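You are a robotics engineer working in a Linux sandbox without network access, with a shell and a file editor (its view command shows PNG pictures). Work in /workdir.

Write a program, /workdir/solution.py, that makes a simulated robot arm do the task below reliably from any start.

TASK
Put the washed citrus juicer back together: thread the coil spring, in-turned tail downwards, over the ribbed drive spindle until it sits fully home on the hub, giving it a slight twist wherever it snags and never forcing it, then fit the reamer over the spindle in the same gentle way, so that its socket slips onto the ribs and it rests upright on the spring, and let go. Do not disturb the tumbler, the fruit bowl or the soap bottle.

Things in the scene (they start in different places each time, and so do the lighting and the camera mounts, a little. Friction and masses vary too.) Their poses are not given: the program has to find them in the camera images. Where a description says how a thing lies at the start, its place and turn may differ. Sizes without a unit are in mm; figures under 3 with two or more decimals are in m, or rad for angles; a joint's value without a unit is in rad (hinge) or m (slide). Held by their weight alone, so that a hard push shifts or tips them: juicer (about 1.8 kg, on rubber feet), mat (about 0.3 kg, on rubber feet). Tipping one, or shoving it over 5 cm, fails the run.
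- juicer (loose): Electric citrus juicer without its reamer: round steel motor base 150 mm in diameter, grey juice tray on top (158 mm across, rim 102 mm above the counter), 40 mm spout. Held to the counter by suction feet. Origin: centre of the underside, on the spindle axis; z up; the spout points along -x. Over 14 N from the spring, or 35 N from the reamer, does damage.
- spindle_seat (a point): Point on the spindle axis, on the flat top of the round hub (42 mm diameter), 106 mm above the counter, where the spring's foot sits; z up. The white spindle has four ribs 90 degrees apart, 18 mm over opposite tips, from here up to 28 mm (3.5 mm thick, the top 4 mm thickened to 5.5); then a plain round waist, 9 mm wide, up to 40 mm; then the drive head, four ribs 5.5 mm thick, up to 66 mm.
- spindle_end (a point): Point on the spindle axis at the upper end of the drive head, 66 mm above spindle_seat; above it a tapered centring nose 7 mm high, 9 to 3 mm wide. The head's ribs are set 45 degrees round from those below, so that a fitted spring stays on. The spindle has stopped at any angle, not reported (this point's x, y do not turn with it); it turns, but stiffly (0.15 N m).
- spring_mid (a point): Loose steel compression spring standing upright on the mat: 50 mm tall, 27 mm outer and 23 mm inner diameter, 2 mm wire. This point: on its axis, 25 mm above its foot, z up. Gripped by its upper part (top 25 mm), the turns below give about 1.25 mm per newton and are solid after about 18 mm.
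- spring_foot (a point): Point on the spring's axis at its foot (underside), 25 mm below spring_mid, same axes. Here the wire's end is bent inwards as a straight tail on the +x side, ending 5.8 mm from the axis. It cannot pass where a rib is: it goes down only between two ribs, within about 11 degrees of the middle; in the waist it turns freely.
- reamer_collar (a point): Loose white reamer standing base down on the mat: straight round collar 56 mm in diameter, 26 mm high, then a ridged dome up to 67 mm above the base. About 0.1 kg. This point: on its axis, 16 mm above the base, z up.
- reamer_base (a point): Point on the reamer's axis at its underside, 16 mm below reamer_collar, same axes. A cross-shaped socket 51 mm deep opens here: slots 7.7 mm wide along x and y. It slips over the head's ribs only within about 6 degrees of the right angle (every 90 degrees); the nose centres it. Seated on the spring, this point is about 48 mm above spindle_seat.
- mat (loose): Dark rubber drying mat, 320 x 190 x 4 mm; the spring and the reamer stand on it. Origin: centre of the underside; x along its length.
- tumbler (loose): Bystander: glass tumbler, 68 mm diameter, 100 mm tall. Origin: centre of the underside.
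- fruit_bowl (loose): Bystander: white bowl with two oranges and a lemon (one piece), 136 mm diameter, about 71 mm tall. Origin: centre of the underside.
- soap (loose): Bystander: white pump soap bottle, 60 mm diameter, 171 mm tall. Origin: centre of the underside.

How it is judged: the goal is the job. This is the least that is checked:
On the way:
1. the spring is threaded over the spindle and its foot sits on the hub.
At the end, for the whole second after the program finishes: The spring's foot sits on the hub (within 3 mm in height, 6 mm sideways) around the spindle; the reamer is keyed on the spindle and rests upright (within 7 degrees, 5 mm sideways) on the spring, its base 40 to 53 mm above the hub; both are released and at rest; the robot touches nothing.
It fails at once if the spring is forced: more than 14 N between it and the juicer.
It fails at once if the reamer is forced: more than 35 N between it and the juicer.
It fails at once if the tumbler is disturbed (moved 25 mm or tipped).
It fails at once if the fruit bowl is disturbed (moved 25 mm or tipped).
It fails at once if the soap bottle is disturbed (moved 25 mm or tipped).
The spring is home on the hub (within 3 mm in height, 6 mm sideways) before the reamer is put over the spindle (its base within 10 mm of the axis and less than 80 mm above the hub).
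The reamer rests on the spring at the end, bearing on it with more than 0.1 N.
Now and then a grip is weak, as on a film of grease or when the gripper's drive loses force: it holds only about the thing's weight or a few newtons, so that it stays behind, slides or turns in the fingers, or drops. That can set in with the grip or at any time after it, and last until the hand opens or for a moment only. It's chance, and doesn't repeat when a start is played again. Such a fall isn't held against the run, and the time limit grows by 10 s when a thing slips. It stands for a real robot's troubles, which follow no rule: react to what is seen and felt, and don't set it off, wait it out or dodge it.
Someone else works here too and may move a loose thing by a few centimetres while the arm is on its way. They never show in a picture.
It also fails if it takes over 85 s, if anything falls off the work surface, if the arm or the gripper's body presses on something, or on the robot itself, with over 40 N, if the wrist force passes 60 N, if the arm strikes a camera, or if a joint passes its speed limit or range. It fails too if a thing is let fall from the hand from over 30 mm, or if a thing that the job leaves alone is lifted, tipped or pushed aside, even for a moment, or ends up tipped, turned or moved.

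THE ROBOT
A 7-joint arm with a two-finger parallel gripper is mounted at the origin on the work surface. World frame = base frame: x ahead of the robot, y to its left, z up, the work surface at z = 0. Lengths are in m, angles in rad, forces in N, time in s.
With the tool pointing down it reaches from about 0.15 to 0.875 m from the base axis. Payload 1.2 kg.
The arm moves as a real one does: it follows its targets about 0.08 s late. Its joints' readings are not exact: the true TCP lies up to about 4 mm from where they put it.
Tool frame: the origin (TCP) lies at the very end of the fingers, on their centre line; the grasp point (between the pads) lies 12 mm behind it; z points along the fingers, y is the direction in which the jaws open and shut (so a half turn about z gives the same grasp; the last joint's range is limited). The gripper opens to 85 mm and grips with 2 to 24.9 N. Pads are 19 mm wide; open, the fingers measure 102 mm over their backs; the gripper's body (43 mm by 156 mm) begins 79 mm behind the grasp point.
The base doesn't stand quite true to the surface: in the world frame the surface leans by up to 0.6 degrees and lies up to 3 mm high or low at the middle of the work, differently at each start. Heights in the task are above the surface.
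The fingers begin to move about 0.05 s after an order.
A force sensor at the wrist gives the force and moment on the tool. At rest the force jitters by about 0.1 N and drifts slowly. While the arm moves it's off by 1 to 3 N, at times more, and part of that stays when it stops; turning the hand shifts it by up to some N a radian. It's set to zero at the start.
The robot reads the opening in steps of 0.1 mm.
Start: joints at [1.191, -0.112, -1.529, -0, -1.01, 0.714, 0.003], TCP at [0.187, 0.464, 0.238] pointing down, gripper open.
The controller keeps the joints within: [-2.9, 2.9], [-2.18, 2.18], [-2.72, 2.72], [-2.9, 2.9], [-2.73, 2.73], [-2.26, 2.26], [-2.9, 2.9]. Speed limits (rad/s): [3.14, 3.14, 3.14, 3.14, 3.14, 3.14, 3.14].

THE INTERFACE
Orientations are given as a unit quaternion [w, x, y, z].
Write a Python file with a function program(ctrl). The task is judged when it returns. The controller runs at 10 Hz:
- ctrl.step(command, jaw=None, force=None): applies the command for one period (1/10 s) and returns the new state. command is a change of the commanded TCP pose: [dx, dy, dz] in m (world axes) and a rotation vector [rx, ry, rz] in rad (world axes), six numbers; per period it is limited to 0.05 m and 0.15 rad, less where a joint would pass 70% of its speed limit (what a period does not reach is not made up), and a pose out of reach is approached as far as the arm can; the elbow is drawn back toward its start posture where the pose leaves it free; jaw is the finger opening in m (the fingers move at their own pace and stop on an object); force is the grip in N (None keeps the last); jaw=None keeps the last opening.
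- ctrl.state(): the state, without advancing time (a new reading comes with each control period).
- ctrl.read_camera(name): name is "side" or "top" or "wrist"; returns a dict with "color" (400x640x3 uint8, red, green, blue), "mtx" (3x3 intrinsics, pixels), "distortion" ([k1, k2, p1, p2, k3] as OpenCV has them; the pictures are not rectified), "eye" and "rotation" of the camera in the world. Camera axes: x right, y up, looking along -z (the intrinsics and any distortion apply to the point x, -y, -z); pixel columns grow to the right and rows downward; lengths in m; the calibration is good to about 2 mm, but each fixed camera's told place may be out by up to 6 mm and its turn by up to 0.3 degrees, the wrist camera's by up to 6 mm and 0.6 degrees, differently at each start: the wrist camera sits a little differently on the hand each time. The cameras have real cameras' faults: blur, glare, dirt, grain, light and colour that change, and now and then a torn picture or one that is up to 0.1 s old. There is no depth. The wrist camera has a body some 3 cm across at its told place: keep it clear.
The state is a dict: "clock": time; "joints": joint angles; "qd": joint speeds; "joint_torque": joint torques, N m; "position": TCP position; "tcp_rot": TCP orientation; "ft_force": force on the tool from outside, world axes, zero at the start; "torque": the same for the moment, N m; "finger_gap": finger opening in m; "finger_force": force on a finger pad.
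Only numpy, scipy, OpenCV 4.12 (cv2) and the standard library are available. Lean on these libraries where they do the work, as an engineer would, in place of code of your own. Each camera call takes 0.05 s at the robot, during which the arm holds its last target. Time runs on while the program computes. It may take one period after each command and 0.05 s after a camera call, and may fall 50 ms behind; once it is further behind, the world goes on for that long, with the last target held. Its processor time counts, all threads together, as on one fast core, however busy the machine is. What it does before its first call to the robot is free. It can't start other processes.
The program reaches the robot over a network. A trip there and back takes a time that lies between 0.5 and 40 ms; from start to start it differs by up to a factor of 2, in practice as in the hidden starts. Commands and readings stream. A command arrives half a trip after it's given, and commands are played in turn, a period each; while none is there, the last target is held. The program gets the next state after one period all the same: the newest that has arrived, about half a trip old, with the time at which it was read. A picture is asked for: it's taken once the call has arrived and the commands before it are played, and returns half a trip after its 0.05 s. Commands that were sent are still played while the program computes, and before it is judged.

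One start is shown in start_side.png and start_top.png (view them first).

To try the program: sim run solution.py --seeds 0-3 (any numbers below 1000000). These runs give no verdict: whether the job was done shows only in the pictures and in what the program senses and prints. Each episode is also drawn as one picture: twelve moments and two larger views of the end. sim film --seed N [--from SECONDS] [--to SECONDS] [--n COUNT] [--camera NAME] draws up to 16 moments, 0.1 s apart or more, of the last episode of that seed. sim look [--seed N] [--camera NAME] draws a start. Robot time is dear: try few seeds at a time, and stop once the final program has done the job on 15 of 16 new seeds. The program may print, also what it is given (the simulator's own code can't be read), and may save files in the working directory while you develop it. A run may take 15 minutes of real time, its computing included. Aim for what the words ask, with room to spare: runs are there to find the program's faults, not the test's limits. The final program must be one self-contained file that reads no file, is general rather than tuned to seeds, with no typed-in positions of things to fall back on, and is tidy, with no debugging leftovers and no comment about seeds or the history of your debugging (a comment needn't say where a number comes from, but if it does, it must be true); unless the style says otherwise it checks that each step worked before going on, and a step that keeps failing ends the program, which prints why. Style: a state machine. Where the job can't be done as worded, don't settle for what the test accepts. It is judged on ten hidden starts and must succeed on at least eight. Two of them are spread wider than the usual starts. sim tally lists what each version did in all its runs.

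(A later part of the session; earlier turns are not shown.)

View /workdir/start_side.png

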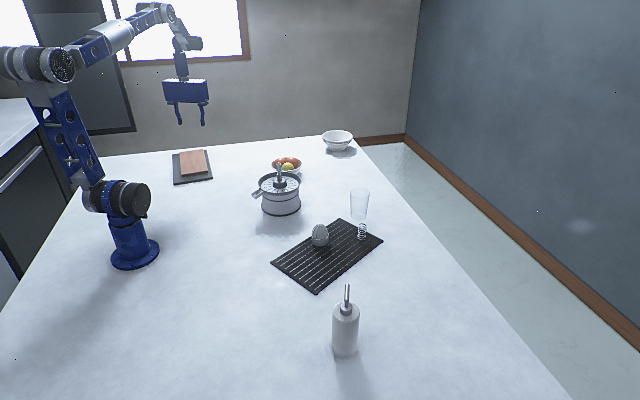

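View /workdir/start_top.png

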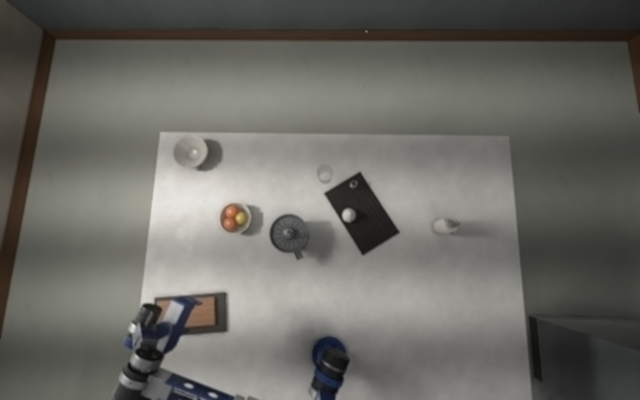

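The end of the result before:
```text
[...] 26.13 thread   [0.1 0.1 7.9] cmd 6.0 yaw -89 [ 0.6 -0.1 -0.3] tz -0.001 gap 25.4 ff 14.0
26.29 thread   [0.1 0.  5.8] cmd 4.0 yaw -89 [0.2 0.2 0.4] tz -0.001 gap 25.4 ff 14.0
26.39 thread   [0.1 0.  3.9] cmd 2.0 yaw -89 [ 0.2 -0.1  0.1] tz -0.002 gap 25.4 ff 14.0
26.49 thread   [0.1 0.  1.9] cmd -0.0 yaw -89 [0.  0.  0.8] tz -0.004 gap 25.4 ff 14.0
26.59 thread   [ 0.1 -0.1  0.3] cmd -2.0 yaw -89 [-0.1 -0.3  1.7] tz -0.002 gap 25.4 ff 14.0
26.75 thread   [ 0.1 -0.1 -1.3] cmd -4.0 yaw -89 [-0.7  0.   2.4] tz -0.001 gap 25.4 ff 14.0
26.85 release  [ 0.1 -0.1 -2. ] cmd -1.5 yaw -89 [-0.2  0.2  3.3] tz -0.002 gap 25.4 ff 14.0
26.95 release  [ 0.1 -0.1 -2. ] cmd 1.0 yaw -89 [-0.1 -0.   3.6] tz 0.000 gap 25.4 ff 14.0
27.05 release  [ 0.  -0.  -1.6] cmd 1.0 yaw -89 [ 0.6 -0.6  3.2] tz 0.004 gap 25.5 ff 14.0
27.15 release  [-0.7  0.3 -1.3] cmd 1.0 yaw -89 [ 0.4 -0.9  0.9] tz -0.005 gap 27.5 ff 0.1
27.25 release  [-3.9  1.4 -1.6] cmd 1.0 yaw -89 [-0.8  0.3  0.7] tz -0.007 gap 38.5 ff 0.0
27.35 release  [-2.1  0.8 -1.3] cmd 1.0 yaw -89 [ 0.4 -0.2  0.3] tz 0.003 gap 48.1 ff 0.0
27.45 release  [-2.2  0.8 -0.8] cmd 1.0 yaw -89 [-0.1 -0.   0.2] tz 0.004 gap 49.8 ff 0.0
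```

```bash
cd /workdir; cat > t5.py <<'E'
exec(open('solution.py').read()); exec(open('load.py').read())
import sys
def cross_marks(th):
    P=[];w=.00275
    for k in range(4):
        R=turn('z',th+k*np.pi/2)
        for y in np.linspace(-.002,.002,5): P.append(np.r_[R@[.009,y,0],R@[0,1,0],1,0])
        for x in np.linspace(.005,.0083,4):
            for s in(-1,1): P.append(np.r_[R@[x,s*w,0],R@[1,0,0],1,0])
    return np.array(P)
class X: pass
ims=[]
for f in sys.argv[1:]:
  for blk,out,log in episodes(f):
    V=[o[1] for o in out if o[2] is not None][:3]
    S=[find_seat(v,out[2][4]) for v in V]; seat=at_height(np.mean(S,0),SEAT_HEIGHT)
    sh=np.stack(np.meshgrid(span(.002,.0002),span(.002,.0002),span(.003,.0005)),-1).reshape(-1,3)
    best=(-1,)
    for th in np.radians(np.arange(0,90,3)):
        X.marks=cross_marks(th); sc=np.mean([marks_score(v,X,seat+UP*.066,sh[::7],1.0) for v in V],0)
        if sc.max()>best[0]: best=(sc.max(),th)
    X.marks=cross_marks(best[1]); sc=np.mean([marks_score(v,X,seat+UP*.066,sh,1.0) for v in V],0)
    lev=re.findall(r'CAL (.*)',blk)[-1]; m,l,s=map(np.array,ast.literal_eval(re.sub(r'\] \[','],[',lev)))
    print(blk[:8],'head',sc.max().round(2),(sh[sc.argmax()]*1e3).round(1),'tilt',(l[2,:2]*1e3).round(1),'mount',(m*1e3).round(1),'dz',(s[2]*1e3).round(1),(seat*1e3).round())
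    sel=[o for o in out if o[2] is not None and .053<o[3]['finger_gap']<.057 and o[4][2]>.17]
    o=sel[1]; sh2=np.stack(np.meshgrid(span(.003,.00025),span(.002,.00025),span(.005,.0005)),-1).reshape(-1,3)
    sc=np.mean([marks_score(o[2],REAMER,UP*.009,sh2,rot=hand(0)) for o in sel[:3]],0); print('      in hand',sc.max().round(2),(sh2[sc.argmax()]*1e3).round(1))
    row=[]
    for v in V:
        im=cv2.resize(v.color[...,::-1],None,fx=6,fy=6,interpolation=cv2.INTER_CUBIC)
        for p in v.project(seat+UP*.066+X.marks[:,:3]): cv2.circle(im,tuple(((p+.5)*6).astype(int).tolist()),1,(0,0,255))
        c=(v.project(seat+UP*.066)+.5)*6; row.append(cv2.getRectSubPix(im,(260,260),(float(c[0]),float(c[1]))))
    ims.append(np.hstack(row))
if len(ims)%2: ims.append(ims[0]*0)
cv2.imwrite('m.png',np.vstack([np.hstack(ims[i:i+2]) for i in range(0,len(ims),2)]))
E
python3 t5.py out_a.txt out_b.txt
```

View /workdir/m.png

```text
seed 2:  head 0.55 [-0.2 -0.4 -1. ] tilt [5.1 2.5] mount [-0.  -4.8 -0.4 -2.1 -6.9 -0.9] dz 0.9 [515. 261. 106.]
      in hand 0.47 [ 0.  -1.  -1.5]
seed 3:  head 0.63 [-0.8 -0.2 -1.5] tilt [0.7 4.2] mount [-1.2 -2.1  2.  -4.8  4.2 -0.6] dz 6.2 [ 599. -119.  106.]
      in hand 0.45 [-1.  -0.2 -2. ]
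seed 4:  head 0.54 [-0.4  0.  -0.5] tilt [17.6  7.7] mount [-0.1  1.2 -4.5 -2.2 -0.6  0.6] dz -10.8 [650. 106. 106.]
      in hand 0.44 [ 0.  -0.8 -1. ]
seed 5:  head 0.56 [-1.4 -0.4 -2. ] tilt [21.1 -3.1] mount [-0.8  3.3 -0.8 -4.9 -4.2 -1.3] dz -4.6 [ 488. -266.  106.]
      in hand 0.45 [ 0.8 -0.5  2. ]
seed 6:  head 0.58 [-0.6  0.8 -1.5] tilt [10.6 -2.3] mount [-2.9 -1.6  5.9  0.6  3.3  1.2] dz -4.8 [499. 264. 106.]
      in hand 0.34 [ 0.8 -0.2 -1. ]
seed 7:  head 0.55 [-0.2 -0.6 -2. ] tilt [ 1.2 -0.2] mount [ 1.4 -1.3  0.6  0.3 -1.9 -0.3] dz 1.9 [425. -78. 106.]
      in hand 0.34 [0.8 0.  3. ]
seed 8:  head 0.58 [-0.4  0.  -1. ] tilt [11.6  4.5] mount [ 2.7 -2.3  1.7 -0.6 -6.8 -2.1] dz -2.7 [428. 318. 106.]
      in hand 0.32 [-0.2 -1.5 -1.5]
seed 9:  head 0.6 [-0.4  0.2 -2. ] tilt [15.5  7.2] mount [ -2.4  -2.9   1.9 -11.4  -2.6  -0.9] dz -3.7 [ 500. -183.  106.]
      in hand 0.3 [-0.2  0.2  0.5]
seed 10: head 0.58 [ 0.  -0.4 -1. ] tilt [14.1  3.1] mount [ 3.5 -3.6 -2.6 -2.7  1.8  0.2] dz -6.4 [526. 134. 106.]
      in hand 0.36 [1. 0. 2.]
```

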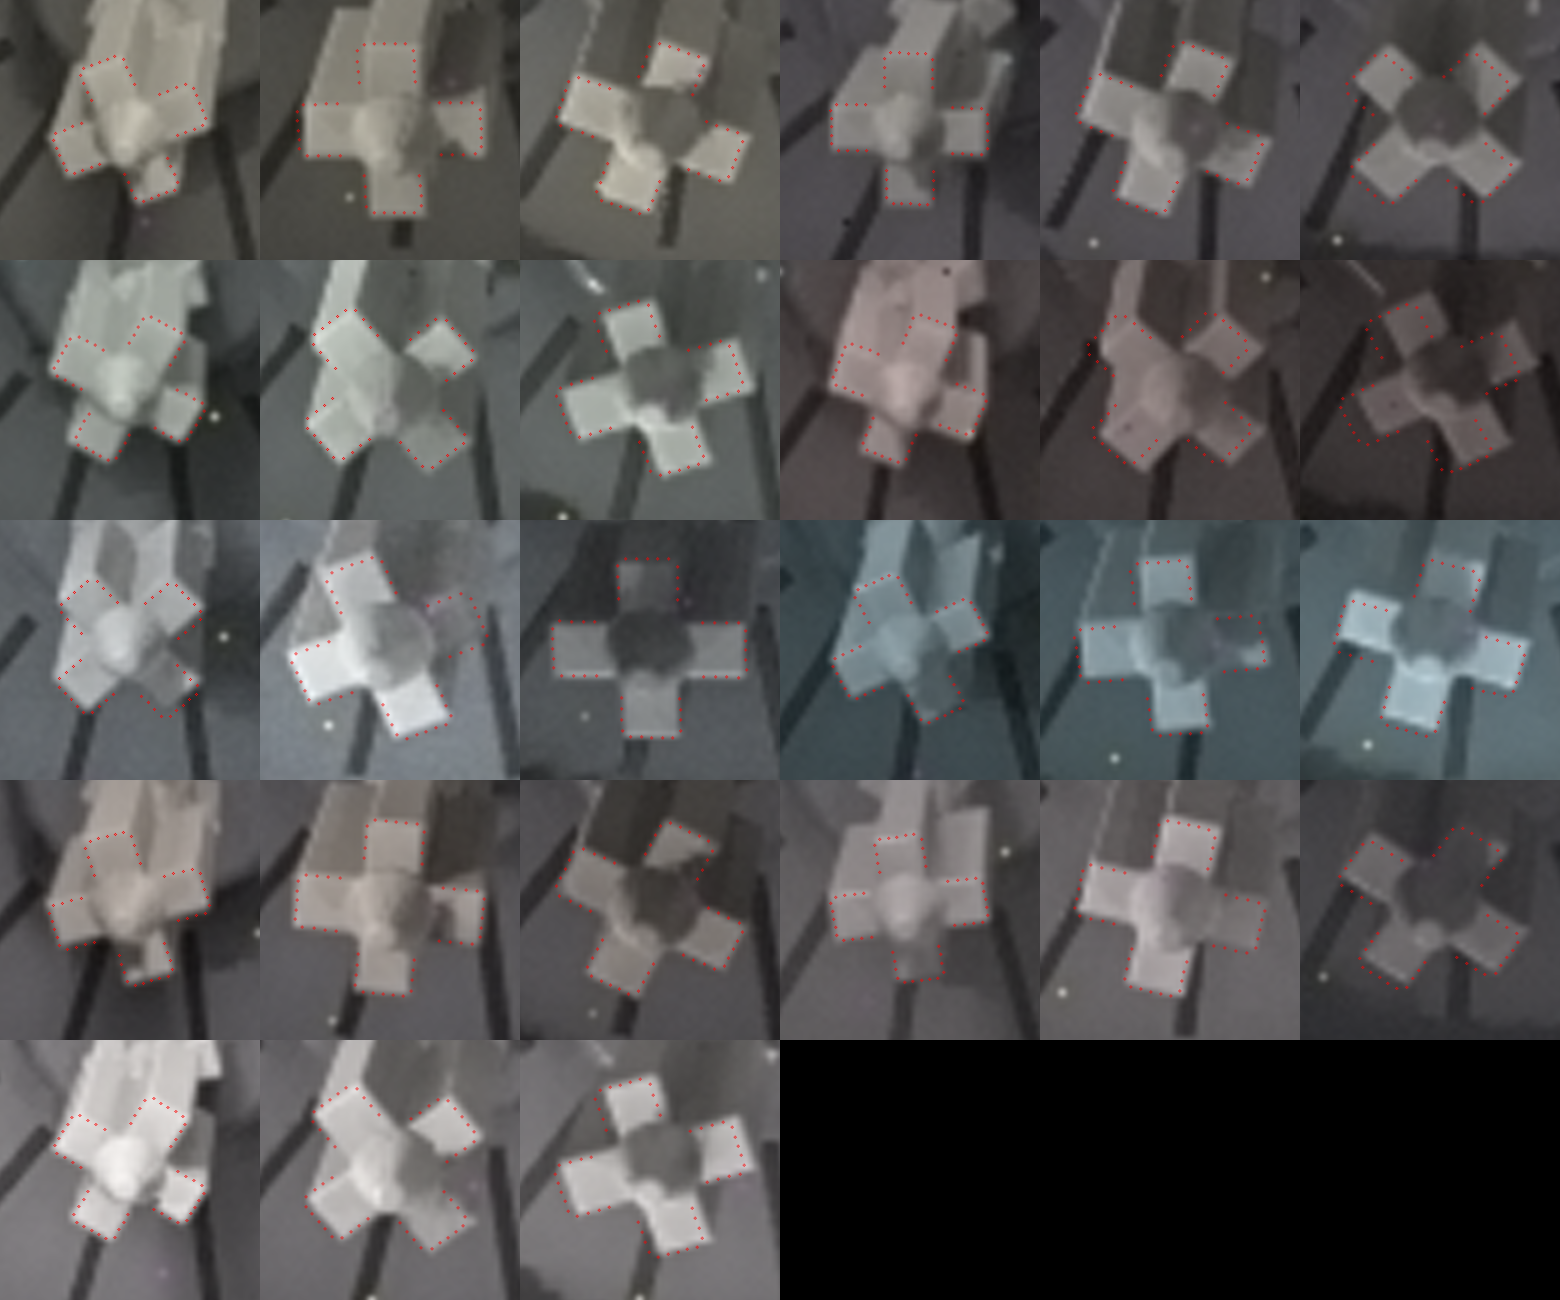

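```bash
cd /workdir; cat > t6.py <<'E'
exec(open('solution.py').read()); exec(open('load.py').read())
import sys
exec(open('t5.py').read().split('import sys')[1].split('ims=[]')[0])
EP=[]
for f in sys.argv[1:]:
  for blk,out,log in episodes(f):
    V=[o[1] for o in out if o[2] is not None][:3]
    S=[find_seat(v,out[2][4]) for v in V]; seat=at_height(np.mean(S,0),SEAT_HEIGHT)
    sh=grid(span(.003,.0002),span(.003,.0002)).reshape(-1,3)
    sc=[]
    ths=np.radians(np.arange(0,90,3))
    for th in ths:
        X.marks=cross_marks(th); sc.append([marks_score(v,X,seat+UP*.0646,sh,1.0) for v in V])
    sc=np.array(sc); k=sc.max(2).mean(1).argmax()
    heads=[v.project(seat+UP*.0646+sh[s.argmax()]) for v,s in zip(V,sc[k])]
    sight=[(v,*find_slots(v,seat)[1:],h) for v,h in zip(V,heads)]
    EP.append((blk[:8],seat,sight))
    if 'seed 5' in blk[:8]: cv2.imwrite('m.png',cv2.resize(cv2.convertScaleAbs(V[2].color[...,::-1],alpha=2.5),None,fx=2,fy=2))
pickle.dump(EP,open('ep.pkl','wb'))
def run(name,seat,sight,g,hw):
    def err(x):
        out=[];T=Rotation.from_rotvec([x[9],x[10],0]).as_matrix()
        for v,an,px,h in sight:
            w=v.changed(x[:6]); w.mtx=w.mtx.copy(); w.mtx[1,1]*=1+g[0]
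            global SLOT_RADIUS
            SLOT_RADIUS=.0452+g[2]
            out+= [slot_errors(w,an,px,x[6:9],x[11],T), hw*(w.project(x[6:9]+T[:,2]*(.0838+g[1]))-h)]
        return np.concatenate(out+[70*x[:3],35*x[3:6],25*x[9:11]])
    return robust_fit(err,np.r_[np.zeros(6),at_height(seat,SLOT_HEIGHT),0,0,sight[0][1][0]])
for g in ([0,0,0],[.002,0,0],[-.002,0,0],[-.004,0,0],[-.0067,0,0],[0,.001,0],[0,-.001,0],[0,0,.0002],[0,0,-.0002],[0,0,-.0004]):
    F=[run(*e,g,2) for e in EP]; print(g,sum(f.cost for f in F).round(2),(np.mean([f.x for f in F],0)*1e3)[[0,1,2,3,4,5,9,10]].round(1))
for e in EP:
    f=run(*e,[0,0,0],2); print(e[0],(f.x*1e3)[[0,1,2,3,4,5,9,10]].round(1),np.percentile(abs(f.fun),[50,80,95]))
E
python3 t6.py out_a.txt out_b.txt
```

View /workdir/m.png

```text
[0, 0, 0] 23.94 [-0.6  0.3 -0.3  0.8  1.9  1.   0.4 -5.9]
[0.002, 0, 0] 24.06 [-0.6  0.3 -0.3  1.1  1.8  1.1  0.3 -5.9]
[-0.002, 0, 0] 24.38 [-0.7  0.3 -0.3  0.6  1.9  0.8  0.4 -5.8]
[-0.004, 0, 0] 25.4 [-0.7  0.4 -0.3  0.3  2.   0.7  0.5 -5.8]
[-0.0067, 0, 0] 27.64 [-0.7  0.4 -0.2 -0.   2.1  0.6  0.5 -5.7]
[0, 0.001, 0] 24.9 [-0.8  1.7 -0.9  4.7  2.4  1.5  0.9 -5.7]
[0, -0.001, 0] 24.37 [-0.4 -1.   0.2 -3.   1.2  0.6 -0.2 -6. ]
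[0, 0, 0.0002] 24.2 [-0.5 -0.5 -0.5 -0.7  1.7  0.9  0.1 -5.9]
[0, 0, -0.0002] 23.87 [-0.8  1.1 -0.1  2.4  2.1  1.1  0.7 -5.9]
[0, 0, -0.0004] 24.02 [-0.9  1.9  0.1  3.9  2.3  1.2  1.  -5.9]
seed 2:  [-0.8 -0.6  0.1 -1.8  2.5  0.2  2.1 -1.4] [0.08  0.289 0.546]
seed 3:  [-0.4  0.5  0.2  1.8  1.1  3.3  2.  -9.8] [0.13  0.304 0.697]
seed 4:  [-1.2  0.9 -0.   3.1  3.7  0.2 -0.3 -7.8] [0.155 0.444 1.152]
seed 5:  [ -1.5   0.8  -0.4   2.3   4.5   0.8   3.  -14.8] [0.157 0.351 0.662]
seed 6:  [ 0.4  0.4 -0.4  1.  -1.4  0.4 -6.5 -6. ] [0.185 0.434 0.668]
seed 7:  [ 0.1  0.4 -1.1  0.1 -0.2 -0.2  6.3 -1.2] [0.124 0.338 0.57 ]
seed 8:  [-0.5 -0.3  0.3 -0.6  1.7 -1.3 -1.3 -5.3] [0.093 0.227 0.526]
seed 9:  [-0.9  1.2 -1.6  2.4  2.8 -1.1 -2.5 -4.4] [0.117 0.226 0.406]
seed 10: [-0.7 -0.4  0.5 -1.1  2.1  6.5  0.7 -2.2] [0.089 0.225 0.653]
```

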